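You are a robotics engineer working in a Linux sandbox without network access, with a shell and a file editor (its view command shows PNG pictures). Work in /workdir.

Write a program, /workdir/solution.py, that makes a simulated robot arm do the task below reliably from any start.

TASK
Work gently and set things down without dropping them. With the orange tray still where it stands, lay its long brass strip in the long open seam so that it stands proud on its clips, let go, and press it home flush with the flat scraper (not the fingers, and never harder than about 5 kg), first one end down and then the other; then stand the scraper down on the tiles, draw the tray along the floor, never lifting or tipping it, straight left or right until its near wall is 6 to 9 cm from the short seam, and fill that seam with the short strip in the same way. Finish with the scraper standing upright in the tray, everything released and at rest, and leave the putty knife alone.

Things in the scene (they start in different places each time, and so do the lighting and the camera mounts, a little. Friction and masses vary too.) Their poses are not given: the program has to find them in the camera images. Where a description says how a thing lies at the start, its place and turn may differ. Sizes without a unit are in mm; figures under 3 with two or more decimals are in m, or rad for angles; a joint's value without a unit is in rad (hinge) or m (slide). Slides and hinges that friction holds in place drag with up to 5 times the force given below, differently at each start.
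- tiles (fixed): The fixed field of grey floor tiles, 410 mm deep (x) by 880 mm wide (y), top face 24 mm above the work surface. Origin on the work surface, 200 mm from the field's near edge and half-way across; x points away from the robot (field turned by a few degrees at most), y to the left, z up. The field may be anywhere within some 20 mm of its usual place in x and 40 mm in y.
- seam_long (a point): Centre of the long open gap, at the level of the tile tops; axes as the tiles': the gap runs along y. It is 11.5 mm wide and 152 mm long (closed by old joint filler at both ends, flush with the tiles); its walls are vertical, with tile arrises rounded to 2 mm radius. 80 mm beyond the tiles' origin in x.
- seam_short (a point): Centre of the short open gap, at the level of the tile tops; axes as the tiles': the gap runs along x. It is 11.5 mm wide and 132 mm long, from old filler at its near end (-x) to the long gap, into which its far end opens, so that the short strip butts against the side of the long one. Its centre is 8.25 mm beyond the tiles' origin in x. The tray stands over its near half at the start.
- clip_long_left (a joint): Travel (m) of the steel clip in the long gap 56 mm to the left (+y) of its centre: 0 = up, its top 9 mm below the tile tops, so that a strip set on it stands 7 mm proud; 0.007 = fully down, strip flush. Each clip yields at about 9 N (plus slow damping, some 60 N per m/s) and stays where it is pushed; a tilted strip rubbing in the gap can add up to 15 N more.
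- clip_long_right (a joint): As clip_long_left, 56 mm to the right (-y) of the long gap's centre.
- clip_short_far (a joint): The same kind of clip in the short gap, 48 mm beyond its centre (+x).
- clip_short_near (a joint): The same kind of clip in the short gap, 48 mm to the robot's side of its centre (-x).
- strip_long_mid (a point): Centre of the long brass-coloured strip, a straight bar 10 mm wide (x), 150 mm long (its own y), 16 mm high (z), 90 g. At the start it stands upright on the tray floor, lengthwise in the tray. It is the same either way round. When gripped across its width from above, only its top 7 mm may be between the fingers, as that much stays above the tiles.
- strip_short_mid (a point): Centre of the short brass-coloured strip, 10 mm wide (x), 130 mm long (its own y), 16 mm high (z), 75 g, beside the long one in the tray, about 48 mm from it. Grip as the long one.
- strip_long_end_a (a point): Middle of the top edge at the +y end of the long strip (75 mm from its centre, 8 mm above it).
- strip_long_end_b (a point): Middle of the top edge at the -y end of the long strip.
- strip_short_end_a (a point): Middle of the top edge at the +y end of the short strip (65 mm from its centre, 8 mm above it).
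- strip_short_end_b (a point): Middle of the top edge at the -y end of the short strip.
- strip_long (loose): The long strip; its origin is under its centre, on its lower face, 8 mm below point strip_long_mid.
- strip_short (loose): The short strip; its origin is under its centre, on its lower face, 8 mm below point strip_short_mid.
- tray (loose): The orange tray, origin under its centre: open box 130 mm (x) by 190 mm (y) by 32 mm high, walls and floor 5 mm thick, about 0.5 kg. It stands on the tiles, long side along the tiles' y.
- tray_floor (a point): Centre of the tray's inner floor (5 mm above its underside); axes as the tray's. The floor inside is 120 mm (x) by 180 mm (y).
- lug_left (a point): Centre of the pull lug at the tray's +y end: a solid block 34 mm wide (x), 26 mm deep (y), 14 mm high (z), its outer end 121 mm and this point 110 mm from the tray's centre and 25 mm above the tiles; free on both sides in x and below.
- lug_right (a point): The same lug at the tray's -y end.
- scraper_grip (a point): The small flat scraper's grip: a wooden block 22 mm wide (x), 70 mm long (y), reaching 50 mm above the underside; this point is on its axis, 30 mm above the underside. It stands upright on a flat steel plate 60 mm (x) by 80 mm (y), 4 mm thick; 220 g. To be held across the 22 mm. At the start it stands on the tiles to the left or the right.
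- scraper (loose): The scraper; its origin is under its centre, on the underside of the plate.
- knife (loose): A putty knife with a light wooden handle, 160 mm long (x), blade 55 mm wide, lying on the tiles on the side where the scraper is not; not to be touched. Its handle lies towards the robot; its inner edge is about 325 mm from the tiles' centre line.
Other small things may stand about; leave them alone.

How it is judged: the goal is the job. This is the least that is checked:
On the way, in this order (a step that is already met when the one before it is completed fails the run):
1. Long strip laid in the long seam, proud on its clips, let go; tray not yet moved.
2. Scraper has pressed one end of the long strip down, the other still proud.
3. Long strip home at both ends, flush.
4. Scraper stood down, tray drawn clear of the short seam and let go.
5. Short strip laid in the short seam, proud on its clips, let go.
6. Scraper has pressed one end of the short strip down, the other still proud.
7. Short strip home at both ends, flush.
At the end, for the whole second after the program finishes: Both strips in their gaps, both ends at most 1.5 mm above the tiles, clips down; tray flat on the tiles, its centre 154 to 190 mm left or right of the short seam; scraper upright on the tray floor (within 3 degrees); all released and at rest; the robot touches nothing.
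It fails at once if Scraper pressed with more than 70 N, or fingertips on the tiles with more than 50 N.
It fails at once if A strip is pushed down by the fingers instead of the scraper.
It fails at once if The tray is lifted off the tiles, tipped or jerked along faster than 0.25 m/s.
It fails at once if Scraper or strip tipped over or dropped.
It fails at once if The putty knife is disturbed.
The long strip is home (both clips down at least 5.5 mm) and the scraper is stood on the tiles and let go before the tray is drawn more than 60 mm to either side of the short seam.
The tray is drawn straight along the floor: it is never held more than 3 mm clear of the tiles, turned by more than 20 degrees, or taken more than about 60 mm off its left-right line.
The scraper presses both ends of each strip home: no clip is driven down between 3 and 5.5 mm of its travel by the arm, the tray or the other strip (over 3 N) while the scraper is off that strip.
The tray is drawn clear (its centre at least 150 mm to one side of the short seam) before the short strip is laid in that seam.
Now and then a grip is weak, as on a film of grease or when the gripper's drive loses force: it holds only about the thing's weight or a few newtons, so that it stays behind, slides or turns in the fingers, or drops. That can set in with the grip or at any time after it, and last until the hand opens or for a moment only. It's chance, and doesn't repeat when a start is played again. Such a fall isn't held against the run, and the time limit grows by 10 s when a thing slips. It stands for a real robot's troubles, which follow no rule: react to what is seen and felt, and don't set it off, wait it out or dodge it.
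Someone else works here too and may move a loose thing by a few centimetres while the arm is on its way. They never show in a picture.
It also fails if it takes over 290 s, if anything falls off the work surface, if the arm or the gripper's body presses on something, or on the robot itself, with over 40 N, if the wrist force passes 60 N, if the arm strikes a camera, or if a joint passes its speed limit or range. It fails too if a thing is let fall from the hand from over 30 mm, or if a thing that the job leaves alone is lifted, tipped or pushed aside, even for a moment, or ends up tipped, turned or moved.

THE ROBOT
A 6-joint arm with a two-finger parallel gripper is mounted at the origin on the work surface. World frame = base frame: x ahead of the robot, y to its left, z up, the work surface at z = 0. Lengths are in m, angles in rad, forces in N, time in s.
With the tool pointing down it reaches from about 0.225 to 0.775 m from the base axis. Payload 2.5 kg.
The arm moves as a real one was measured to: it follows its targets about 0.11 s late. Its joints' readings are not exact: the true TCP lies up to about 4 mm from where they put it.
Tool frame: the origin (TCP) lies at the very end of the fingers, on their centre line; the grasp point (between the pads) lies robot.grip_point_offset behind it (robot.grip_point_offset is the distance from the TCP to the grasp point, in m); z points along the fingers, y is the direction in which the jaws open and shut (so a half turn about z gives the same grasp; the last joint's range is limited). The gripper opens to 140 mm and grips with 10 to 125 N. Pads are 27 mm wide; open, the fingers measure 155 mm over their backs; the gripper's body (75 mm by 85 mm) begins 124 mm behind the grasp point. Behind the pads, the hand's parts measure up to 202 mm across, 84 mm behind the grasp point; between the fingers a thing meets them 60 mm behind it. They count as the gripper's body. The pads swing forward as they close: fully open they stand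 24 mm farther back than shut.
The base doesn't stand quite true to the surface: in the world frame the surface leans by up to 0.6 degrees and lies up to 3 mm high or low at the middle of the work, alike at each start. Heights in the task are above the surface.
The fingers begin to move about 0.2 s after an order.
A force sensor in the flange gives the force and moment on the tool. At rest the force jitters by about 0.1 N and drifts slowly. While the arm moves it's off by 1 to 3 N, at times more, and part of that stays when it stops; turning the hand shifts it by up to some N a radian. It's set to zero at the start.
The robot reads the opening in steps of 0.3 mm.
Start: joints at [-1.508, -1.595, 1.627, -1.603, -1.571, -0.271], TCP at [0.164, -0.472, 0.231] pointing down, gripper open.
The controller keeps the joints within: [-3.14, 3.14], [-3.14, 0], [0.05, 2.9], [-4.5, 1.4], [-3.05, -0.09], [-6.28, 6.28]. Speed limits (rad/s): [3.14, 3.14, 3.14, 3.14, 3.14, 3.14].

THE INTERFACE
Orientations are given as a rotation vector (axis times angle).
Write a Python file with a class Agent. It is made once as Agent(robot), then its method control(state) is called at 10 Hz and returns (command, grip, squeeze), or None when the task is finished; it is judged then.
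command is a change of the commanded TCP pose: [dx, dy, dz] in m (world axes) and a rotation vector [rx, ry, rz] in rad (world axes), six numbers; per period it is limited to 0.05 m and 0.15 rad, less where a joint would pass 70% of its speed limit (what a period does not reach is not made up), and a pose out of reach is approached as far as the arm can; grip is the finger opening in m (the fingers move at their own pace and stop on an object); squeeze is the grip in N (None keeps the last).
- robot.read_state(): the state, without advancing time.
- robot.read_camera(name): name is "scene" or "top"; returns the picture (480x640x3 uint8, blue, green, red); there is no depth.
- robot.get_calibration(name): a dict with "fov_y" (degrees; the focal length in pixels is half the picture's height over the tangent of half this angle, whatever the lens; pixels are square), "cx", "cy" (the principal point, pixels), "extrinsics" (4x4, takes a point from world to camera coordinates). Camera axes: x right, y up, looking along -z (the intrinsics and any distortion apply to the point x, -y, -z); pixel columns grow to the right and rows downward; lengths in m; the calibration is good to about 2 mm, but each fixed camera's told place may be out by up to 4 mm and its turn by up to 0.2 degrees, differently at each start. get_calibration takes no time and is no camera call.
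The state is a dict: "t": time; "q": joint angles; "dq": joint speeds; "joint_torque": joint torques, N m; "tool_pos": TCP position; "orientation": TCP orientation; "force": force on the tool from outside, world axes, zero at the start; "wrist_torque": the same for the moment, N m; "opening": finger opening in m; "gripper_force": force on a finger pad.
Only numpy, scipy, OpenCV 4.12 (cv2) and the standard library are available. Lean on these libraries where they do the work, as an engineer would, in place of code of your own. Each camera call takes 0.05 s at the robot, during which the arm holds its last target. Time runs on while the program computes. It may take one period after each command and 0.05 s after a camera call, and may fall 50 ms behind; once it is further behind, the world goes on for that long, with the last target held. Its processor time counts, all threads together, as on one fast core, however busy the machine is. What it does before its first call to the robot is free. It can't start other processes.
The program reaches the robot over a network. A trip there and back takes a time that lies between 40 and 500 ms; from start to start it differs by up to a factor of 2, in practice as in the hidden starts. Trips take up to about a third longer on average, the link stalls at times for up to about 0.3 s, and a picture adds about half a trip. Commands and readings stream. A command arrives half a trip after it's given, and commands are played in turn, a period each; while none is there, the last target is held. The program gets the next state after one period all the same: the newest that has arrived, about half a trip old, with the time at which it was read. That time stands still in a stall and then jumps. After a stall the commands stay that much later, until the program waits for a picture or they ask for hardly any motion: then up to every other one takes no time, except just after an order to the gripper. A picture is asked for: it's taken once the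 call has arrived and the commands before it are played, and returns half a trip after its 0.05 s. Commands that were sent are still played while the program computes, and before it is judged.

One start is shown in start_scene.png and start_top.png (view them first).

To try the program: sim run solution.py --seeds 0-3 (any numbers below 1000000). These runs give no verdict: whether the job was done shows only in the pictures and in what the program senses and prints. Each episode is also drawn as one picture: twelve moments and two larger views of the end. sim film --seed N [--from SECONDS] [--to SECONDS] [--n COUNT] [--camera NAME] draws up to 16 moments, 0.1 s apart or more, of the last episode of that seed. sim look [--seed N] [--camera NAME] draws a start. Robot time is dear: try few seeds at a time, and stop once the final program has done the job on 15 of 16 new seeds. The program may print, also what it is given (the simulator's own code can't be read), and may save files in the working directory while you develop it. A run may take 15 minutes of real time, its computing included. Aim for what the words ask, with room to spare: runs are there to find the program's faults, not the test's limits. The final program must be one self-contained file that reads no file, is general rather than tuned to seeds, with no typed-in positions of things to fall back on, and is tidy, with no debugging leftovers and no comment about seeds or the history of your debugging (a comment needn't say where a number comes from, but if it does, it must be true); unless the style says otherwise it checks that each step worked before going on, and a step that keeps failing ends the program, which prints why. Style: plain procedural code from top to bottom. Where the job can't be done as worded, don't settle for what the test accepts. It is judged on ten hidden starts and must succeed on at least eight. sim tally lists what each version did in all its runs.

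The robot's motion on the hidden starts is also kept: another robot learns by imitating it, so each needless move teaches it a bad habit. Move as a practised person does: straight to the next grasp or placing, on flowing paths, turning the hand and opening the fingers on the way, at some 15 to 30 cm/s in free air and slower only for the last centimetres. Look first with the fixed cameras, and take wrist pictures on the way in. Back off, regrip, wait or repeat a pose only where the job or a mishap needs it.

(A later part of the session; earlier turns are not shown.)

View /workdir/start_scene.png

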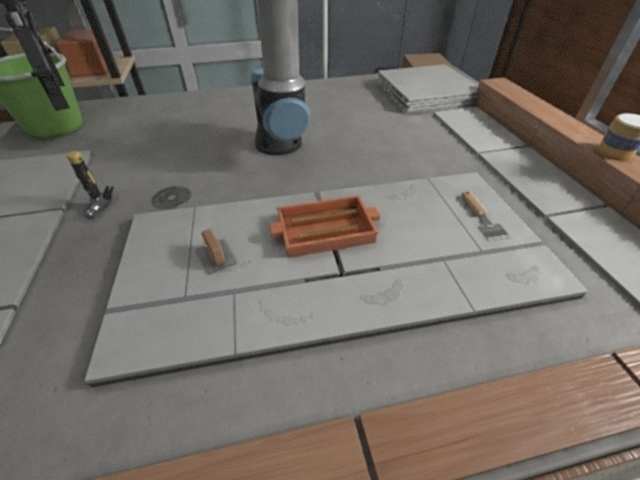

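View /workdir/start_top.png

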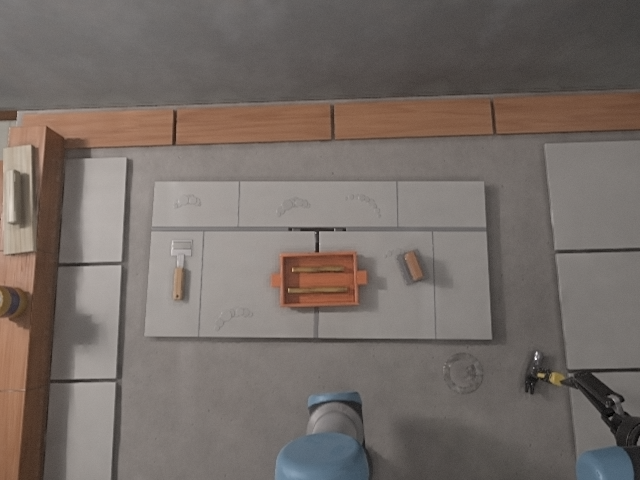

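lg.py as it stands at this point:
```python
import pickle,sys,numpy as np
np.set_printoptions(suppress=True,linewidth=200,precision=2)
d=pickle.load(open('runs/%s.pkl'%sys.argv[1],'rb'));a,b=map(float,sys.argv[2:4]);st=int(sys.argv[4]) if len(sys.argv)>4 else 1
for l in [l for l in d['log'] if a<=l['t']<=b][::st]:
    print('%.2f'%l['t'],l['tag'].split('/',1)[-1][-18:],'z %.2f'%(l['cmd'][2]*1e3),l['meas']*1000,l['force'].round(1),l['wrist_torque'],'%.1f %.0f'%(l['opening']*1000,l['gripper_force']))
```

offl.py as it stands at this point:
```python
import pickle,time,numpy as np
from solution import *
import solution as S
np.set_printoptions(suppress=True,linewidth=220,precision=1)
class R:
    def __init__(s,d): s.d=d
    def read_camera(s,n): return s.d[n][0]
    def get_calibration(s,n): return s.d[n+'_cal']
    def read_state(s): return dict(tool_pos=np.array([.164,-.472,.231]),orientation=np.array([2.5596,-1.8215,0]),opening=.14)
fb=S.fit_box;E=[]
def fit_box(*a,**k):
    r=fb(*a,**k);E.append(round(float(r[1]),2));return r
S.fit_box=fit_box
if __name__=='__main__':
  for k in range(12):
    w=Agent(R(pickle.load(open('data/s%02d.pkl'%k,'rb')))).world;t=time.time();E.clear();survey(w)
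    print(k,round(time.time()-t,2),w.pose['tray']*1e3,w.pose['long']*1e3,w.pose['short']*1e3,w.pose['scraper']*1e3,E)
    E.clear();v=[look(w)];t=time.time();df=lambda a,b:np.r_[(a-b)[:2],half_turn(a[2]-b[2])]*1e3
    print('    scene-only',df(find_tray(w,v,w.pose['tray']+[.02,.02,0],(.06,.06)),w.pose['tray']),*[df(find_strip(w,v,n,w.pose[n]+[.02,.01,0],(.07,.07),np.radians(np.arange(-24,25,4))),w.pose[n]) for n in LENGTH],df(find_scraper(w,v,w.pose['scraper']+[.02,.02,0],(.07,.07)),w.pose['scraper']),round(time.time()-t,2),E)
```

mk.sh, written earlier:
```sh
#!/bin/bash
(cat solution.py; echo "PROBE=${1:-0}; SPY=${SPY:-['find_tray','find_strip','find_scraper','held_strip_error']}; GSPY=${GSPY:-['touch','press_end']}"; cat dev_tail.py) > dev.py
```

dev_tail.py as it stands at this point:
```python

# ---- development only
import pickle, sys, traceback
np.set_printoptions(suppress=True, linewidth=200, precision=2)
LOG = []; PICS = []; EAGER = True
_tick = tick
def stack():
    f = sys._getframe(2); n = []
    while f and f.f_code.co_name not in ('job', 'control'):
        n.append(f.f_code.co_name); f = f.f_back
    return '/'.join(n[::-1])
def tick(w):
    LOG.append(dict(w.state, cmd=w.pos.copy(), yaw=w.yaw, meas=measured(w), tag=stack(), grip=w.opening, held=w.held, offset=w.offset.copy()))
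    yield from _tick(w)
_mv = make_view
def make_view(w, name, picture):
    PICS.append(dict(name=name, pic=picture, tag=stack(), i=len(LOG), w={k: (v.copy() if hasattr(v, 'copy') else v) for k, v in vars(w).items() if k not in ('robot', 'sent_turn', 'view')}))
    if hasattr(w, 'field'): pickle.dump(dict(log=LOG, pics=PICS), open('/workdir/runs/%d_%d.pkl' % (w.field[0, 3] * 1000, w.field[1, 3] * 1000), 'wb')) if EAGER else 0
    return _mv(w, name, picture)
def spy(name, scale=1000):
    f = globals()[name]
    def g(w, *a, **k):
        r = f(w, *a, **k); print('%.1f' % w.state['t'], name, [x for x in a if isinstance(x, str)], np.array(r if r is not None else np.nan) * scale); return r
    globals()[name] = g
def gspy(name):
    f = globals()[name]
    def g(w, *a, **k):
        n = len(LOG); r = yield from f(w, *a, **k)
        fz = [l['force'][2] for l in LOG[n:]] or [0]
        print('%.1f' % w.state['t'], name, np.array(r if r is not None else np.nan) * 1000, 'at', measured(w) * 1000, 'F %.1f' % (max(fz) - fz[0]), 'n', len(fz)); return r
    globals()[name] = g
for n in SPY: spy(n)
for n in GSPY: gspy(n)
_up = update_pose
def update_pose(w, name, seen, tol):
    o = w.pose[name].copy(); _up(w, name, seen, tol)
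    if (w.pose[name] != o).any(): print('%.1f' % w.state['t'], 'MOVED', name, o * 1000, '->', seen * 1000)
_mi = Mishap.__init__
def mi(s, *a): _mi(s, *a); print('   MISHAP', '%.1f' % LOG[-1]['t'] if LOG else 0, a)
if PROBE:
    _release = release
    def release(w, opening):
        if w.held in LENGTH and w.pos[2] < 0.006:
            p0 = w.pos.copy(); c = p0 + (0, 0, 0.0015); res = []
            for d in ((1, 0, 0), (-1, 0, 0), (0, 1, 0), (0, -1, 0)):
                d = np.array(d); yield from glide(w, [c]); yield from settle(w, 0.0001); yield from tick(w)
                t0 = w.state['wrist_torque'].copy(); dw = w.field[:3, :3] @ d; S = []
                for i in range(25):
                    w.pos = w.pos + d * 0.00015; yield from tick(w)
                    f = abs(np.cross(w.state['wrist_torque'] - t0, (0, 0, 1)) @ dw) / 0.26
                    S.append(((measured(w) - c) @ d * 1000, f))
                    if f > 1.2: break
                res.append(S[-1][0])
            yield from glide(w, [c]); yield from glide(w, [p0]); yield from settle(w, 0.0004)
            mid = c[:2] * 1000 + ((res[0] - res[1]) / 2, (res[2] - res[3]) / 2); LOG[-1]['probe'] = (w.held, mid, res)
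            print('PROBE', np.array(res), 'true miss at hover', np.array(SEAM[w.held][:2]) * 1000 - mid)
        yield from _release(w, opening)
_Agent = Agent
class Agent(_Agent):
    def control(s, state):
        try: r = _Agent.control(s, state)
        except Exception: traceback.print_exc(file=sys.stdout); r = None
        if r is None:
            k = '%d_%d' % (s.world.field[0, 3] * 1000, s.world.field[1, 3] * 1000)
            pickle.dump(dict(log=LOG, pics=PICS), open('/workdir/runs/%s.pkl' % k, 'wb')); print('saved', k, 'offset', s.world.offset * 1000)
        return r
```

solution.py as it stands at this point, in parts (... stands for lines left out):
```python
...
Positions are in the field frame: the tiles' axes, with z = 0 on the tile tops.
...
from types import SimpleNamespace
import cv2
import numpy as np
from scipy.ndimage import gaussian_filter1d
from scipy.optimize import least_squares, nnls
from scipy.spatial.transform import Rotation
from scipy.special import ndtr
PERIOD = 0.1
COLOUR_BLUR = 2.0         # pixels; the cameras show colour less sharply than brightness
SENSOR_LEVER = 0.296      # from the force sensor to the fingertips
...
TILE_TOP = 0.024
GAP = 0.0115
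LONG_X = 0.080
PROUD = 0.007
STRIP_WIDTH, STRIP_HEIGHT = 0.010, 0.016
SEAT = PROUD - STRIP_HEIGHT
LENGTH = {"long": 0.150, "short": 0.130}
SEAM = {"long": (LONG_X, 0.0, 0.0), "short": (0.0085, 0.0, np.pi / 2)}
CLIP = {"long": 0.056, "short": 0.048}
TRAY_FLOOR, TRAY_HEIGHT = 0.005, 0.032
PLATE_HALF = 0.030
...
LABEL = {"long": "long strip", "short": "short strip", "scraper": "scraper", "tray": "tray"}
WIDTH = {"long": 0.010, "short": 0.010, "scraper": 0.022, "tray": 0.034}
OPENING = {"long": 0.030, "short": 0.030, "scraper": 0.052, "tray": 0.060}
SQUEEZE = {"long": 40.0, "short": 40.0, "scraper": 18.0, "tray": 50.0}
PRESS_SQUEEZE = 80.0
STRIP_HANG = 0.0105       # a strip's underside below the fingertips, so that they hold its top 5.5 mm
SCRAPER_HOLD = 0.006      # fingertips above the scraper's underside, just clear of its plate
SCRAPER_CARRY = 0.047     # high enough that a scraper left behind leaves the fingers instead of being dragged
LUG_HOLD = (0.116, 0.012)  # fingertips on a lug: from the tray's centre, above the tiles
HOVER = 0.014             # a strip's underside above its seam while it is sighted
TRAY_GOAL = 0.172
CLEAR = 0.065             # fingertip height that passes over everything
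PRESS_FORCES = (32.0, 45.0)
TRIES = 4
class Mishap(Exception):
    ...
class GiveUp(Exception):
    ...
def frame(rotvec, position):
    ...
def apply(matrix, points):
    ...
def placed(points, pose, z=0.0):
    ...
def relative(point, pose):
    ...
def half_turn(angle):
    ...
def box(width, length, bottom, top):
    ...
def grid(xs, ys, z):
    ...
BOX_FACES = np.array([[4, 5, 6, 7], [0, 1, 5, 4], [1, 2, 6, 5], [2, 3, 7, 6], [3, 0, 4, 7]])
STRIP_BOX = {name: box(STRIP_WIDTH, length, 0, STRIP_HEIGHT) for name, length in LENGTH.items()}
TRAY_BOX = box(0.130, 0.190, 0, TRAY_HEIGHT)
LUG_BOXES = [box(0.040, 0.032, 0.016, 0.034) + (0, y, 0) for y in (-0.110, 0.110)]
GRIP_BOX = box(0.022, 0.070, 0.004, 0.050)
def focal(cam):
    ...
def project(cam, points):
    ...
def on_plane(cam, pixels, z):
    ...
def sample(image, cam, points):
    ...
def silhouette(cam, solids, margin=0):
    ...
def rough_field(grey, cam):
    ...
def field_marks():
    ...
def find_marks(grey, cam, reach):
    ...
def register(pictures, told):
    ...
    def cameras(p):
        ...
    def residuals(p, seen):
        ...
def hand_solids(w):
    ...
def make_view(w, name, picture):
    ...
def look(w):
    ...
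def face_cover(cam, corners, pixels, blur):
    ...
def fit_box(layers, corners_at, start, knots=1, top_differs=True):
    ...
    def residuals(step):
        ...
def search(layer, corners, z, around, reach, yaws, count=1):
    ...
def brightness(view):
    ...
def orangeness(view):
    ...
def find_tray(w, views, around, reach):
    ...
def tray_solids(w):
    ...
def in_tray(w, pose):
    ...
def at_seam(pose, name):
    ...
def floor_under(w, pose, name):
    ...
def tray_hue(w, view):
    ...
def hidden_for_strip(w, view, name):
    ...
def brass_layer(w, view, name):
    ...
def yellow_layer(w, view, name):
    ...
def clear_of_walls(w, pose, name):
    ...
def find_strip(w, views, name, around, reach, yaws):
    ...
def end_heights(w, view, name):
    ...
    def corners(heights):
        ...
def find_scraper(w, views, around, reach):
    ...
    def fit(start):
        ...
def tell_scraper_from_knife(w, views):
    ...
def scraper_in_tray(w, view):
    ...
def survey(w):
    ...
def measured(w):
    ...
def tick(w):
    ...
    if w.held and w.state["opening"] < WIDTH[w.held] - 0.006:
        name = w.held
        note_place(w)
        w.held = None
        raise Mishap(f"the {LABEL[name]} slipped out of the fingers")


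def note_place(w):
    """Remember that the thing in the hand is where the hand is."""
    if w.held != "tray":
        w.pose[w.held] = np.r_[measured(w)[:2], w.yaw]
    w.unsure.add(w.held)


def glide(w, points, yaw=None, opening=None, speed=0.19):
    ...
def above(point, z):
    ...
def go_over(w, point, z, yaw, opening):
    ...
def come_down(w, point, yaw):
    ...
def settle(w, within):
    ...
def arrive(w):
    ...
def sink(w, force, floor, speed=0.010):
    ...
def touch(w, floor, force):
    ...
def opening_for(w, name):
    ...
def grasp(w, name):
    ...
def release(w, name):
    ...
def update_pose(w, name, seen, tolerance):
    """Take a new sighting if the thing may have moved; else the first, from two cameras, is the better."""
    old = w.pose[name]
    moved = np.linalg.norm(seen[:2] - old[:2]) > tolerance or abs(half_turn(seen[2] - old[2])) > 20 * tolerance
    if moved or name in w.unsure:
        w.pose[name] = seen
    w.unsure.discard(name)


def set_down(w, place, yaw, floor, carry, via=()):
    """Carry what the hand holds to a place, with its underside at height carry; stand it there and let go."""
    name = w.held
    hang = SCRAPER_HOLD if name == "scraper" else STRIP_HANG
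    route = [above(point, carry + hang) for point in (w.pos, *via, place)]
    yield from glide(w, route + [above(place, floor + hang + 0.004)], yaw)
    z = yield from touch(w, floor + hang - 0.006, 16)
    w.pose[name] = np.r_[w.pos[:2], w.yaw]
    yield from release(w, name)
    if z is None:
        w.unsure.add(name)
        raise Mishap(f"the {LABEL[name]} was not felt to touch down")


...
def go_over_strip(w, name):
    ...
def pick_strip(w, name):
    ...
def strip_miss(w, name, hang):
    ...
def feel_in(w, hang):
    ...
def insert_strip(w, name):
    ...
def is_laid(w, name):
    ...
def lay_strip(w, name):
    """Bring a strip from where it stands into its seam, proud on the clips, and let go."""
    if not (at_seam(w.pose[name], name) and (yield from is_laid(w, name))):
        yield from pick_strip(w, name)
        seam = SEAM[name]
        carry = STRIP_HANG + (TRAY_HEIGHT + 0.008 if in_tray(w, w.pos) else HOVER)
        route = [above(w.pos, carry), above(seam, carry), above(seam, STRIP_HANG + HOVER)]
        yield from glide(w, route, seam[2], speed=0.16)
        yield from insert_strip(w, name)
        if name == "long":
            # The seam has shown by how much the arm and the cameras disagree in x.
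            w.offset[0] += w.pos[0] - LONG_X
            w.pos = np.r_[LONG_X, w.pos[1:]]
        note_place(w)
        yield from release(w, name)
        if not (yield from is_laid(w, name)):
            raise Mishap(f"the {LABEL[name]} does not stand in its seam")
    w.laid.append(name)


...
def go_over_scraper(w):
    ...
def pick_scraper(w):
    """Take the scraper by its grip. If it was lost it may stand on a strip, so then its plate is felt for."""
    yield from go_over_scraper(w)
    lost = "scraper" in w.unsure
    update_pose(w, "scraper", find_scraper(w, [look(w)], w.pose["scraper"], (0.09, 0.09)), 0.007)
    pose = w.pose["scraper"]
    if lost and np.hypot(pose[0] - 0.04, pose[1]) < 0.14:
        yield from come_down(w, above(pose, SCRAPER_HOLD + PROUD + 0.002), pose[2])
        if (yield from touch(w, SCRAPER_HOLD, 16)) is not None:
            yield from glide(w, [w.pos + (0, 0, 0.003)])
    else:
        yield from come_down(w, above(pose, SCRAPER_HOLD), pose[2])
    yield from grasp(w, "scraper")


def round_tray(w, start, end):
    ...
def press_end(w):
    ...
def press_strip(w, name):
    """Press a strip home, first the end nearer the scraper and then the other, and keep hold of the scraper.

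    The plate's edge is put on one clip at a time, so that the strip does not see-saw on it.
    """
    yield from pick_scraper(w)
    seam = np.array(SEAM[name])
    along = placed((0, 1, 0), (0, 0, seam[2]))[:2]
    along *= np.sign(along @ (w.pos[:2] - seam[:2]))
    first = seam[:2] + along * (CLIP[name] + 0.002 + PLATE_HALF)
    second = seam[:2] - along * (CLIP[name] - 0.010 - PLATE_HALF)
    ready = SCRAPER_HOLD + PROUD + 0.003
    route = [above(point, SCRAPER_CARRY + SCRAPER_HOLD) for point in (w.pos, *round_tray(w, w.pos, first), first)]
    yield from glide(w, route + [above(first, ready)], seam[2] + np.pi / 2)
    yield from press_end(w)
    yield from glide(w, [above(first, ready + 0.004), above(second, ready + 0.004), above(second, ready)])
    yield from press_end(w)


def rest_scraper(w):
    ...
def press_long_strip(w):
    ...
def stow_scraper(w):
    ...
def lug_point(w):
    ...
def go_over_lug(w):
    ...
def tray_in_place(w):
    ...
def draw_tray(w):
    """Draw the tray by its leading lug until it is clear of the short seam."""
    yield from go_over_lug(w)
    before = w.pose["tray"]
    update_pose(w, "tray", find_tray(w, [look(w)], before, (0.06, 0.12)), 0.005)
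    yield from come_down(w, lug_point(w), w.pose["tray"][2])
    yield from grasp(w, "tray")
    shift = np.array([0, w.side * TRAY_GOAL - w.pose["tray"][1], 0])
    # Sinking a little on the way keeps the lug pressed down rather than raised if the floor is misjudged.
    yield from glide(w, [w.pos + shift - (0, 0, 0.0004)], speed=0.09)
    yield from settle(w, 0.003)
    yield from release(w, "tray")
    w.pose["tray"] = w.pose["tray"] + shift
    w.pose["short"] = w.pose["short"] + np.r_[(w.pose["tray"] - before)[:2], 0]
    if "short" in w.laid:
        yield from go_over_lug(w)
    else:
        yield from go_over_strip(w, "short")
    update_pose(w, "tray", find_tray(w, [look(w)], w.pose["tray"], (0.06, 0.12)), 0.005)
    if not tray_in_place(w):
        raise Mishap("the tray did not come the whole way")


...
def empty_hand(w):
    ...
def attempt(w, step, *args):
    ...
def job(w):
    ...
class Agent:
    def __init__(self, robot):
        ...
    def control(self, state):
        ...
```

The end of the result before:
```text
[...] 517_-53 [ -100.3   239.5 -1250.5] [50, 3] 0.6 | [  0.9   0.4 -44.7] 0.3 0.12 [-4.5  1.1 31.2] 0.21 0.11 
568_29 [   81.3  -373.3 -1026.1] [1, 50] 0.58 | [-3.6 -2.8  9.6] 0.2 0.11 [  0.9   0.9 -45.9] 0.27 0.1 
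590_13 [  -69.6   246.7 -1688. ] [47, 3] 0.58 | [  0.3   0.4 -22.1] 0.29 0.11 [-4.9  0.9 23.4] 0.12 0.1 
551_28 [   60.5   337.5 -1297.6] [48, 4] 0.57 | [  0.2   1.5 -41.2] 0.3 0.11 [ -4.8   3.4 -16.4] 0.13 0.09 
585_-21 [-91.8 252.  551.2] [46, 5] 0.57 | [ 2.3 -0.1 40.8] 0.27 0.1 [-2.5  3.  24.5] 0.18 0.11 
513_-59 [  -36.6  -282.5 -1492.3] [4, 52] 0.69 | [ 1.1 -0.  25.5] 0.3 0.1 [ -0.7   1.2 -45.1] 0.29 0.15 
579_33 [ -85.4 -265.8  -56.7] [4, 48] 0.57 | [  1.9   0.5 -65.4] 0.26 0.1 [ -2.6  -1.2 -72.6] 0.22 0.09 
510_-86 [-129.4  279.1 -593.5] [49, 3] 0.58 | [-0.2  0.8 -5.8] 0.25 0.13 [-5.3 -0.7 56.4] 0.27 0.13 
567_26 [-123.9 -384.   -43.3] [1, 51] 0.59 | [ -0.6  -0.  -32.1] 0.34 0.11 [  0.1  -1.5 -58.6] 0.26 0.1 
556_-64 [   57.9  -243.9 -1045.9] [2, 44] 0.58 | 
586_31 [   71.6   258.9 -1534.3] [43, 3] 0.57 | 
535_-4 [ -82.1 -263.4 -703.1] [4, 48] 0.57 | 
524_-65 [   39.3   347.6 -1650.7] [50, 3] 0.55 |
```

```bash
cd /workdir; python3 - <<'E'
s=open('solution.py').read()
def rep(a,b):
    global s
    assert s.count(a)==1,(s.count(a),a); s=s.replace(a,b)
def between(a,b,new):
    global s
    i=s.index(a);j=s.index(b,i);s=s[:i]+new+s[j:]
between("def note_place","def glide",'''def set_pose(w, name, pose):
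    """Record a thing's pose; what stands in the tray goes with it."""
    if name == "tray":
        old = w.pose["tray"]
        for other in [n for n in w.pose if n != "tray" and in_tray(w, w.pose[n])]:
            x, y, _ = placed((*relative(w.pose[other], old), 0), pose)
            w.pose[other] = np.array([x, y, w.pose[other][2] + pose[2] - old[2]])
    w.pose[name] = pose


def note_place(w):
    """Remember that the thing in the hand is about where the hand is."""
    lug = (0, w.side * LUG_HOLD[0], 0) if w.held == "tray" else (0, 0, 0)
    yaw = w.pose["tray"][2] if w.held == "tray" else w.yaw
    set_pose(w, w.held, np.r_[(measured(w) - placed(lug, (0, 0, yaw)))[:2], yaw])
    w.unsure.add(w.held)


''')
rep("        w.pose[name] = seen\n","        set_pose(w, name, seen)\n")
rep("(0.09, 0.09)), 0.007)","(0.09, 0.09)), 0.009)")
rep("route = [above(point, carry + hang) for","route = [above(point, max(carry + hang, w.pos[2])) for")
rep("def set_down(w, place, yaw, floor, carry, via=()):","def set_down(w, place, yaw, floor, carry):")
rep("(w.pos, *via, place)","(w.pos, place)")
rep('''    before = w.pose["tray"]
    update_pose(w, "tray", find_tray(w, [look(w)], before, (0.06, 0.12)), 0.005)
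''','''    update_pose(w, "tray", find_tray(w, [look(w)], w.pose["tray"], (0.06, 0.12)), 0.005)
''')
between('''    w.pose["tray"] = w.pose["tray"] + shift''','''    if "short" in w.laid''','''    set_pose(w, "tray", w.pose["tray"] + shift)
''')
rep('''    first = seam[:2] + along * (CLIP[name] + 0.002 + PLATE_HALF)
''','''    if name == "long":
        # Keep the plate off the tray, should that stand close to the seam.
        seam[0] += np.clip(placed(TRAY_BOX, w.pose["tray"])[:, 0].max() + 0.050 - LONG_X, 0, 0.02)
    first = seam[:2] + along * (CLIP[name] + 0.002 + PLATE_HALF)
''')
open('solution.py','w').write(s)
d=open('dev_tail.py').read()
d=d.replace("EAGER = True","EAGER = False")
d=d.replace("_Agent = Agent",'''_pe = press_end
def press_end(w):
    n = len(LOG); yield from _pe(w); L = LOG[n:]; f = np.array([l['force'][2] for l in L]); z = np.array([l['meas'][2] for l in L]) * 1e3
    i = np.argmax(f > np.median(f[:5]) + 3); print('%.1f press met %.1f end %.1f travel %.1f plateau %.0f' % (w.state['t'], z[i], z[-1], z[i] - z[-1], np.median(f[i:]) - np.median(f[:5])))
EMU = globals().get('EMU')
if EMU:
    _sv = survey; DONE = set()
    def survey(w):
        _sv(w)
        if EMU == 1:
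            w.pose['long'] = w.pose['long'] + (0.022, 0.02, 0.1); w.pose['scraper'] = w.pose['scraper'] + (0.03, -0.025, 0.5)
    _t2 = tick
    def tick(w):
        tag = stack(); m = measured(w)
        def once(k, c):
            if c and k not in DONE: DONE.add(k); print('   inject', k); return True
        if EMU == 1 and once('tray belief', 'go_over_lug' in tag): set_pose(w, 'tray', w.pose['tray'] + (0.02, -0.025, 0.05))
        hit = EMU == 1 and once('lug', w.held == 'tray' and abs(m[1]) > 0.2)
        hit = hit or EMU == 2 and (once('drop long', w.held == 'long' and 'feel_in' in tag and m[2] < 0.013) or once('drop short', w.held == 'short' and 'insert' in tag and m[2] < 0.0255)
                                   or once('drop scraper', w.held == 'scraper' and 'press_strip' in tag and abs(m[1]) < 0.03 and m[2] > 0.015 and w.laid == ['long']))
        if hit:
            name = w.held; w.opening = 0.045
            for i in range(5): yield from _tick(w)
            note_place(w); w.held = None; raise Mishap('injected loss of ' + name)
        yield from _t2(w)
_Agent = Agent''')
open('dev_tail.py','w').write(d)
E
sed -i "s/'feel_in','press_end'/'feel_in'/; s/echo \"PROBE/echo \"EMU=\${EMU:-0}; PROBE/" mk.sh; mkdir -p old5; mv runs/* old5; EMU=1 ./mk.sh; sim run dev.py --seeds 19,20 | grep -v drawn; EMU=2 ./mk.sh; sim run dev.py --seeds 24,27 | grep -v drawn
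```

```text
seed 19: ran (72.56 s, 1.76 s of it while the program computed)
  peaks (forces smoothed over 0.04 s; joint_speed as a share of its limit): {'wrist_N': 26.46, 'joint_speed': 0.57}
  printed:
    5.6 MOVED long [-15.35  34.09  99.56] -> [-37.43  14.66   1.23]
    14.2 feel_in -9.09147550091707 at [79.57  0.55  1.41] F 0.4 n 27
    17.1 MOVED scraper [ 15.24 333.76 360.73] -> [-14.83 360.87  18.68]
    20 s: the scraper slipped out of the fingers.
    21.1 MOVED scraper [ -8.15 342.25 325.21] -> [-11.68 355.12 162.63]
    27.6 press met 13.7 end 6.6 travel 7.0 plateau 12
    31.4 press met 13.3 end 7.0 travel 6.4 plateau 12
       inject tray belief
    37.1 MOVED tray [-41.11 -16.81  54.29] -> [-62.11   8.64  11.33]
       inject lug
    40 s: injected loss of tray.
    41.4 MOVED tray [-62.14 134.95  11.33] -> [-63.81 134.8   27.11]
    45.2 MOVED short [-82.81 170.96  87.05] -> [-80.4  166.02 124.43]
    53.3 feel_in -8.683328145445156 at [ 8.81 -2.68  1.82] F 0.2 n 36
    62.3 press met 13.2 end 6.3 travel 6.9 plateau 13
    66.1 press met 13.3 end 6.4 travel 6.8 plateau 12
    Done.
    saved 547_78 offset [-0.45  0.   -1.51]
seed 20: ran (65.1 s, 2.02 s of it while the program computed)
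  peaks (forces smoothed over 0.04 s; joint_speed as a share of its limit): {'wrist_N': 26.01, 'joint_speed': 0.38}
  printed:
    5.3 MOVED long [-61.42  -8.28 124.64] -> [-83.93 -29.41  31.45]
    14.8 feel_in -9.710617894673208 at [79.29 -1.5   0.79] F 0.9 n 27
    17.6 MOVED scraper [  -58.62  -320.07 -1064.74] -> [  -89.69  -295.46 -1538.76]
    23.5 press met 10.5 end 10.5 travel 0.1 plateau 10
    26.4 press met 10.9 end 10.6 travel 0.3 plateau 8
       inject tray belief
    31.2 MOVED tray [-39.96 -42.05  89.41] -> [-61.33 -17.16  41.67]
       inject lug
    34 s: injected loss of tray.
    35.5 MOVED tray [ -61.35 -133.25   41.67] -> [ -61.79 -132.06   23.51]
    46.9 feel_in -8.932337466279732 at [12.58  2.98  1.57] F 0.0 n 29
    55.1 press met 13.3 end 6.3 travel 7.0 plateau 12
    58.7 press met 13.7 end 6.8 travel 6.9 plateau 13
    Done.
    saved 583_42 offset [-0.78  0.   -3.57]
2 run
seed 24: ran (71.12 s, 2.23 s of it while the program computed)
  peaks (forces smoothed over 0.04 s; joint_speed as a share of its limit): {'wrist_N': 36.59, 'joint_speed': 0.36}
  printed:
       inject drop long
    12 s: injected loss of long.
    20.6 press met 13.0 end 6.0 travel 7.0 plateau 13
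       inject drop scraper
    22 s: injected loss of scraper.
    23.5 MOVED scraper [   79.77   -15.94 -1570.8 ] -> [   66.93   -11.15 -1531.52]
    32 s: the strip does not go down under the greatest allowed force.
    40.5 press met 8.0 end 6.2 travel 1.9 plateau 12
    43.7 press met 6.7 end 6.3 travel 0.4 plateau 12
    57 s: the short strip slipped out of the fingers.
    57.9 MOVED short [-32.11 175.49 -59.87] -> [-33.36 177.08 -33.51]
       inject drop short
    63 s: injected loss of short.
    65.7 MOVED short [    9.48    -0.41 -1570.8 ] -> [   14.66    -7.97 -1468.77]
    68 s: no firm grip on the short strip (the fingers are 0 mm apart).
    70 s: the short strip is not to be seen.
    Stopped: lay strip failed 4 times.
    saved 527_-15 offset [ 0.  0. -1.]
seed 27: ran (70.79 s, 1.8 s of it while the program computed)
  peaks (forces smoothed over 0.04 s; joint_speed as a share of its limit): {'wrist_N': 26.18, 'joint_speed': 0.56}
  printed:
       inject drop long
    13 s: injected loss of long.
    21.4 press met 13.4 end 6.5 travel 6.9 plateau 13
       inject drop scraper
    23 s: injected loss of scraper.
    24.0 MOVED scraper [  79.98  -15.93 1570.8 ] -> [  73.52  -12.32 1565.68]
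    32.5 press met 12.9 end 6.3 travel 6.6 plateau 12
    36.1 press met 6.6 end 6.1 travel 0.4 plateau 12
       inject drop short
    51 s: injected loss of short.
    59.8 press met 13.2 end 6.1 travel 7.1 plateau 11
    64.2 press met 13.3 end 6.7 travel 6.6 plateau 13
    Done.
    saved 518_79 offset [ 0.    0.   -2.04]
2 run
```

```bash
cd /workdir; python3 lg.py 583_42 20.2 26.5 3; python3 - <<'E'
from offl import *
P=pickle.load(open('runs/527_-15.pkl','rb'))['pics'];rows=[]
for p in P[-5:]:
    u,v=project(p['w']['cams']['scene'],[.01,0,0]).astype(int);print(p['tag'])
    rows.append(cv2.resize(p['pic'][v-45:v+45,u-30:u+30],None,fx=6,fy=6,interpolation=cv2.INTER_CUBIC))
cv2.imwrite('pics/a.png',np.hstack(rows))
E
```

View /workdir/pics/a.png

```text
20.25 s_strip/glide/tick z 53.00 [ -63.34 -279.04   52.14] [ 4.3 -3.2 -1.5] [-0.13  0.12 -0.12] 21.7 20
20.56 s_strip/glide/tick z 53.00 [   0.63 -238.47   52.94] [ 3.4 -3.5 -2.2] [-0.03 -0.02 -0.11] 21.7 20
20.85 s_strip/glide/tick z 53.00 [  59.04 -192.83   52.73] [ 3.6 -4.4 -1.8] [-0.14 -0.16 -0.11] 21.7 20
21.15 s_strip/glide/tick z 39.84 [  80.31 -131.34   52.65] [ 4.8 -3.7 -0.6] [ 0.05 -0.05 -0.11] 21.7 19
21.44 s_strip/glide/tick z 16.00 [ 80.16 -91.74  42.58] [ 4.3 -1.5 -1.9] [ 0.17 -0.01 -0.11] 21.4 21
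21.76 ress_end/sink/tick z 15.00 [ 79.95 -88.07  17.21] [ 3.1 -4.   9.7] [ 0.16  0.64 -0.07] 19.7 84
22.06 ress_end/sink/tick z 13.44 [ 80.46 -88.16  16.05] [ 2.7 -4.4 10.7] [ 0.07  0.62 -0.08] 19.7 84
22.36 ress_end/sink/tick z 11.88 [ 80.52 -88.33  14.49] [ 2.5 -5.  10.5] [-0.22  0.58 -0.08] 19.7 84
22.66 ress_end/sink/tick z 10.38 [ 80.63 -88.42  13.  ] [ 3.5 -5.7 10.6] [-0.38  0.33 -0.1 ] 19.7 84
22.96 ress_end/sink/tick z 8.93 [ 80.68 -88.52  11.55] [ 4.5 -6.3 10.7] [-0.48  0.17 -0.12] 19.7 84
23.25 ress_end/sink/tick z 7.93 [ 80.91 -88.53  10.55] [ 2.5 -6.1 17.7] [-0.26  0.82 -0.09] 19.7 85
23.55 s_strip/glide/tick z 18.26 [ 81.31 -88.55  10.41] [ 0.3 -5.2 25.8] [ 0.08  1.55 -0.07] 19.7 86
23.86 s_strip/glide/tick z 20.00 [ 79.89 -86.28  16.79] [ 5.4 -5.5 -1.8] [-0.22 -0.02 -0.14] 19.7 83
24.16 s_strip/glide/tick z 20.00 [ 79.94 -52.25  19.74] [ 6.  -5.3 -2.1] [-0.13 -0.03 -0.15] 19.7 83
24.45 s_strip/glide/tick z 16.00 [79.9  -2.23 19.76] [ 5.  -2.6 -1.8] [ 0.1  -0.02 -0.12] 19.7 83
24.76 ress_end/sink/tick z 15.00 [80.26 15.68 17.  ] [ 3.3 -6.2  9.7] [-0.39  0.48 -0.09] 19.7 84
25.06 ress_end/sink/tick z 13.52 [80.53 15.81 16.14] [ 2.1 -5.4 10.2] [-0.12  0.68 -0.06] 19.7 84
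25.34 ress_end/sink/tick z 12.06 [80.5  15.96 14.68] [ 3.  -4.1 10.3] [ 0.18  0.72 -0.07] 19.7 84
25.66 ress_end/sink/tick z 10.52 [80.61 16.1  13.14] [ 3.  -3.5 10.2] [ 0.49  0.53 -0.08] 19.7 84
25.96 ress_end/sink/tick z 9.05 [80.67 16.22 11.67] [ 3.7 -3.2 11.5] [ 0.7   0.41 -0.08] 19.7 84
26.26 ress_end/sink/tick z 8.12 [80.95 16.26 10.73] [ 1.7 -2.4 18. ] [ 0.75  0.9  -0.12] 19.7 85
attempt/lay_strip/pick_strip/look
attempt/lay_strip/insert_strip/strip_miss/look
attempt/lay_strip/is_laid/look
attempt/lay_strip/pick_strip/look
attempt/lay_strip/pick_strip/look
```

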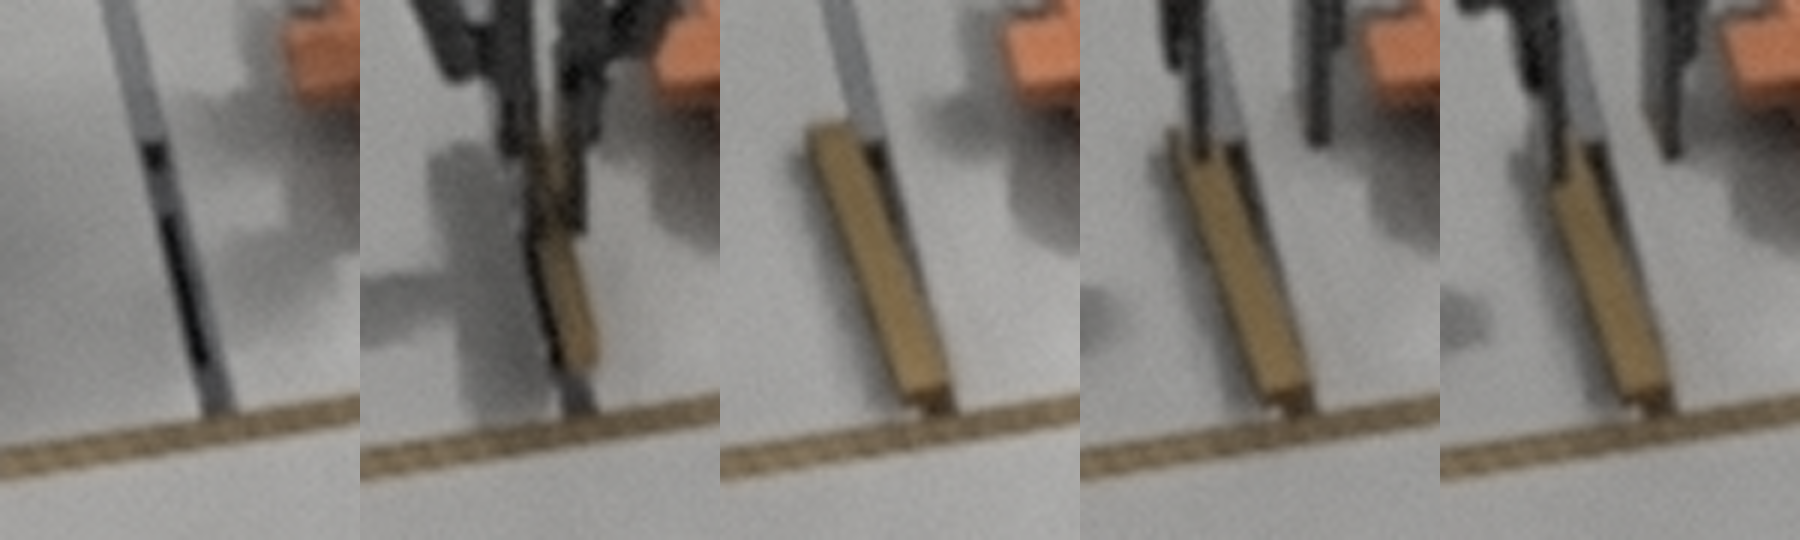

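```bash
cd /workdir; cat > t11.py <<'E'
from offl import *
import glob
for f in glob.glob('old5/*.pkl')+glob.glob('old4/*.pkl'):
    for p in pickle.load(open(f,'rb'))['pics']:
        w=SimpleNamespace(**p['w']);E.clear();t=p['tag']
        if t.endswith(('is_laid/look','press_long_strip/look')) or (t.endswith('stow_scraper/look') and w.held):
            n='short' if (w.laid and 'lay' in t) or 'stow' in t else 'long';h=end_heights(w,make_view(w,'scene',p['pic']),n);print(n,h*1e3 if h is not None else None,E,end='; ')
    print()
E
python3 t11.py
```

```bash
cd /workdir; sed -n '1,62p;300,460p' solution.py
```

```text
long [6.9 6. ] [0.06]; long [-0.2 -0.1] [0.07]; short [8.2 4.1] [0.09]; short [4.3 0.1] [0.1]; 
long [6.4 5.8] [0.06]; long [-0.1 -0.1] [0.07]; short [1.6 6.1] [0.08]; short [2.9 0.3] [0.06]; 
long [6.5 6.1] [0.06]; long [-0.4 -0.2] [0.07]; short [6.1 3.9] [0.07]; short [3.1 0.1] [0.1]; 
long [6.9 5.9] [0.06]; long [-0.  -0.3] [0.08]; short [10.7  4.5] [0.08]; short [5.  0.1] [0.12]; 
long [7.  5.7] [0.08]; long [ 0.1 -0.1] [0.1]; short [26.   3.6] [0.1]; short [19.4 -1.6] [0.11]; 
long [6.3 6.7] [0.05]; long [-0.3 -0.6] [0.06]; short [14.6  4.9] [0.08]; short [9.2 0.7] [0.07]; 
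long [6.2 6.1] [0.06]; long [-0.  -0.2] [0.08]; short [8.3 5.8] [0.09]; short [4.4 0.1] [0.1]; 
long [7.1 6. ] [0.08]; 
long [8.1 7.1] [0.07]; long [-0.2 -0.2] [0.08]; short [65.7  5.6] [0.13]; short [60.5  0. ] [0.13]; 
long [7.3 6.5] [0.05]; long [ 0.1 -0.2] [0.05]; short [20.8  4.7] [0.08]; short [14.6 -0.1] [0.08]; 
long [6.7 5.7] [0.07]; long [-0.3 -0.7] [0.09]; short [6.1 6. ] [0.08]; short [1.9 0.1] [0.08]; 
long [6.  5.9] [0.06]; long [-0.2 -0.4] [0.06]; short [7.8 4.2] [0.06]; short [4.  0.1] [0.07]; 
long [6.4 6.4] [0.06]; long [-0.2 -0.2] [0.06]; short [7.5 4.6] [0.12]; short [2.2 0.1] [0.08]; 

long [6.4 6.3] [0.07]; long [-0.1 -0.4] [0.08]; short [30.7  5.5] [0.09]; short [22.3 -0.3] [0.1]; 
long [7.6 5.5] [0.09]; long [-0.2  0. ] [0.12]; short [11.3  5.8] [0.1]; short [5.3 0.1] [0.11]; 
long [6.6 5.8] [0.05]; long [-0.2 -0.5] [0.06]; short [10.7  6.1] [0.07]; short [5.5 0.4] [0.08]; 
long [5.6 4.2] [0.11]; long [-1.3 -0.9] [0.1]; short [7.3 5.8] [0.09]; short [ 0.1 -0.2] [0.11];
```

```text
"""Fill the two open tile seams with the brass strips.

Positions are in the field frame: the tiles' axes, with z = 0 on the tile tops.
A pose on the floor is (x, y, yaw); the hand's yaw is the direction in which its jaws shut.
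Everything that moves the arm is a generator that yields one command per control period.
"""
from types import SimpleNamespace

import cv2
import numpy as np
from scipy.ndimage import gaussian_filter1d
from scipy.optimize import least_squares, nnls
from scipy.spatial.transform import Rotation
from scipy.special import ndtr

PERIOD = 0.1
COLOUR_BLUR = 2.0         # pixels; the cameras show colour less sharply than brightness
SENSOR_LEVER = 0.296      # from the force sensor to the fingertips

# The field and the things on it.
TILE_TOP = 0.024
GAP = 0.0115
LONG_X = 0.080
PROUD = 0.007
STRIP_WIDTH, STRIP_HEIGHT = 0.010, 0.016
SEAT = PROUD - STRIP_HEIGHT
LENGTH = {"long": 0.150, "short": 0.130}
SEAM = {"long": (LONG_X, 0.0, 0.0), "short": (0.0085, 0.0, np.pi / 2)}
CLIP = {"long": 0.056, "short": 0.048}
TRAY_FLOOR, TRAY_HEIGHT = 0.005, 0.032
PLATE_HALF = 0.030

# How they are handled.
LABEL = {"long": "long strip", "short": "short strip", "scraper": "scraper", "tray": "tray"}
WIDTH = {"long": 0.010, "short": 0.010, "scraper": 0.022, "tray": 0.034}
OPENING = {"long": 0.030, "short": 0.030, "scraper": 0.052, "tray": 0.060}
SQUEEZE = {"long": 40.0, "short": 40.0, "scraper": 18.0, "tray": 50.0}
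PRESS_SQUEEZE = 80.0
STRIP_HANG = 0.0105       # a strip's underside below the fingertips, so that they hold its top 5.5 mm
SCRAPER_HOLD = 0.006      # fingertips above the scraper's underside, just clear of its plate
SCRAPER_CARRY = 0.047     # high enough that a scraper left behind leaves the fingers instead of being dragged
LUG_HOLD = (0.116, 0.012)  # fingertips on a lug: from the tray's centre, above the tiles
HOVER = 0.014             # a strip's underside above its seam while it is sighted
TRAY_GOAL = 0.172
CLEAR = 0.065             # fingertip height that passes over everything
PRESS_FORCES = (32.0, 45.0)
TRIES = 4


class Mishap(Exception):
    """A step did not work and may be tried again."""


class GiveUp(Exception):
    """The job cannot be finished."""


# ---------------------------------------------------------------- geometry

def frame(rotvec, position):
    matrix = np.eye(4)
    matrix[:3, :3] = Rotation.from_rotvec(rotvec).as_matrix()
        parts = []
        for cam, pixels, blend, shading, used, values in patches:
            cover = face_cover(cam, corners_at(start + step * unit), pixels, COLOUR_BLUR if shading is None else 0.6)
            groups = np.hsplit(cover, [1]) if top_differs else [cover]
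            basis = np.hstack([group.sum(1, keepdims=True) * blend for group in groups])
            if shading is not None:
                sharp = basis.reshape(*shading.shape, -1) * shading[..., None]
                basis = cv2.GaussianBlur(sharp, (0, 0), COLOUR_BLUR).reshape(basis.shape)[used]
            basis = basis - basis.mean(0)
            parts.append(basis @ nnls(basis, values)[0] - values)
        return np.concatenate(parts)

    fit = least_squares(residuals, 0 * unit, ftol=1e-4, max_nfev=12)
    return start + fit.x * unit, fit.fun.std()


def search(layer, corners, z, around, reach, yaws, count=1):
    """The best few rough poses of a box that stands at height z within reach of a place.

    Those that match less than half as well as the best are left out.
    """
    cam, colour, ignore, _ = layer
    middle = z + corners[:, 2].mean()
    centre = np.array([around[0], around[1], middle])
    radius = int(np.linalg.norm(project(cam, placed(corners, (*around[:2], 0), z)) - project(cam, centre), axis=1).max()) + 10
    area = project(cam, box(2 * reach[0], 2 * reach[1], 0, 0) + centre)
    low, high = np.clip(area.min(0), 0, (638, 478)).astype(int), np.clip(area.max(0), 1, (639, 479)).astype(int)
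    padded = np.pad(np.where(ignore, 0, colour).astype(np.float32), radius)
    window = padded[low[1]:high[1] + 2 * radius + 1, low[0]:high[0] + 2 * radius + 1]
    scores = []
    for yaw in yaws:
        outline = project(cam, placed(corners, (*around[:2], yaw), z)) - project(cam, centre) + radius
        shape = np.zeros((2 * radius + 1,) * 2, np.float32)
        cv2.fillConvexPoly(shape, cv2.convexHull(np.round(outline * 16).astype(np.int32)), 1, shift=4)
        surround = cv2.dilate(shape, np.ones((11, 11))) - shape
        scores.append(cv2.matchTemplate(window, shape / shape.sum() - surround / surround.sum(), cv2.TM_CCORR))
    scores, poses = np.array(scores), []
    least = scores.max() / 2
    while not poses or (len(poses) < count and scores.max() > least):
        k, row, column = np.unravel_index(scores.argmax(), scores.shape)
        pose = np.r_[on_plane(cam, low + np.array([column, row], float), middle)[:2], yaws[k]]
        poses.append(pose)
        scores[:, silhouette(cam, [placed(corners, pose, z)], 5)[low[1]:high[1] + 1, low[0]:high[0] + 1]] = -1
    return poses


def brightness(view):
    return 0.30 * view.red + 0.59 * view.green + 0.11 * view.blue


def orangeness(view):
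    return (view.red - view.blue) / (cv2.GaussianBlur(view.red + view.green + view.blue, (0, 0), 1.5) + 0.15)


def find_tray(w, views, around, reach):
    layers = [(v.cam, np.clip(orangeness(v), 0, 0.16), v.hidden, None) for v in views]
    pose, = search(layers[0], TRAY_BOX, 0, around, reach, np.radians(np.arange(-18, 19, 6)))
    for _ in range(2):
        lugs = [placed(lug, pose) for lug in LUG_BOXES]
        bare = [(cam, colour, hidden | silhouette(cam, lugs, 3), None) for cam, colour, hidden, _ in layers]
        pose, error = fit_box(bare, lambda p: placed(TRAY_BOX, p), pose, top_differs=False)
    if error > 0.7:
        raise Mishap("the tray is not to be seen")
    return pose


def tray_solids(w):
    return [placed(solid, w.pose["tray"]) for solid in [TRAY_BOX] + LUG_BOXES]


def in_tray(w, pose):
    return (abs(relative(pose, w.pose["tray"])) < (0.060, 0.090)).all()


def at_seam(pose, name):
    return (abs(relative(pose, SEAM[name])) < (0.005, 0.020)).all() and abs(half_turn(pose[2] - SEAM[name][2])) < 0.08


def floor_under(w, pose, name):
    """The height of a loose strip's underside: in the tray, on the tiles, or with one end in its seam."""
    if in_tray(w, pose):
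        return TRAY_FLOOR
    return SEAT / 2 if at_seam(pose, name) else 0.0


def tray_hue(w, view):
    """The tray's share of green, by which brass is told from orange."""
    points = placed(grid(np.linspace(-0.055, 0.055, 20), np.linspace(-0.085, 0.085, 20), 0.02), w.pose["tray"])
    blue, green, red = (sample(c, view.cam, points) for c in (view.blue, view.green, view.red))
    return np.percentile((green - blue) / np.maximum(red - blue, 0.01), 35)


def hidden_for_strip(w, view, name):
    """What the hand hides, and the other strip once that is in its seam."""
    other = [placed(STRIP_BOX[n], SEAM[n], -STRIP_HEIGHT)[4:] for n in w.laid if n != name]
    return view.hidden | silhouette(view.cam, other, 4)


def brass_layer(w, view, name):
    """Brass against the tiles or the inside of the tray."""
    brass = np.maximum(view.green - view.blue - w.hue[view.name] * (view.red - view.blue), 0)
    mouth = placed(box(0.118, 0.178, TRAY_HEIGHT, TRAY_HEIGHT), w.pose["tray"])
    walls = silhouette(view.cam, tray_solids(w), 2) & ~silhouette(view.cam, [mouth])
    return view.cam, brass, hidden_for_strip(w, view, name) | walls, None


def yellow_layer(w, view, name):
    """The stronger contrast of brass against bare tiles."""
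    ignore = hidden_for_strip(w, view, name) | silhouette(view.cam, tray_solids(w), 4)
    return view.cam, (view.red + view.green) / 2 - view.blue, ignore, brightness(view)


def clear_of_walls(w, pose, name):
    """Whether a strip could stand at a pose: wholly in the tray or wholly outside it."""
    axis = placed(np.outer(np.linspace(-0.48, 0.48, 15), (0, LENGTH[name], 0)), pose)
    x, y = abs(np.array([relative(point, w.pose["tray"]) for point in axis])).T
    return ((x < 0.056) & (y < 0.092)).all() or ((x > 0.066) | (y > 0.095)).all()


def find_strip(w, views, name, around, reach, yaws):
    """The pose of a loose strip: the bar of brass that has the right length."""
    layers = [brass_layer(w, v, name) for v in views]
    rough = search(layers[0], STRIP_BOX[name][4:], TRAY_FLOOR, around, reach, yaws, 3)
    shortest, longest = (0.136, 0.170) if name == "long" else (0.100, 0.142)
    found = []
    for pose in rough:
        z = floor_under(w, pose, name)
        beside = [placed(STRIP_BOX[name], other, TRAY_FLOOR) for other in rough if other is not pose]
        alone = [(cam, brass, ignore | silhouette(cam, beside, 3), None) for cam, brass, ignore, _ in layers]
        fit = np.r_[pose, 0.140]
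        for _ in range(2):
            fit, error = fit_box(alone, lambda p: placed(box(STRIP_WIDTH, p[3], 0, STRIP_HEIGHT), p, z), fit, knots=3)
        if error < 0.6 and shortest < fit[3] < longest and clear_of_walls(w, fit, name):
            found.append((error + 30 * abs(fit[3] - LENGTH[name]), fit[:3]))
    if not found:
        raise Mishap(f"the {LABEL[name]} is not to be seen")
    return min(found, key=lambda f: f[0])[1]


def end_heights(w, view, name):
    """How high the two ends of a strip stand above the tiles, or None if it is not in its seam."""
    def corners(heights):
        solid = STRIP_BOX[name].copy()
        solid[4:, 2] = np.repeat(heights, 2)
        solid[:4, 2] = np.minimum(solid[4:, 2] - 0.0001, 0)
        return placed(solid, SEAM[name])

    heights, error = fit_box([yellow_layer(w, view, name)], corners, np.full(2, 0.004), knots=2, top_differs=False)
    return heights if error < 0.6 else None


def find_scraper(w, views, around, reach):
    """The scraper's pose, from its wooden grip."""
    layers = []
    for v in views:
        others = tray_solids(w) + [placed(STRIP_BOX[name], SEAM[name], SEAT) for name in w.laid]
        beyond = ~silhouette(v.cam, [box(0.41, 0.88, 0, 0.055)])
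        layers.append((v.cam, v.red - v.blue, v.hidden | beyond | silhouette(v.cam, others, 4), None))

    def fit(start):
        return fit_box(layers, lambda p: placed(GRIP_BOX, p), start)
```

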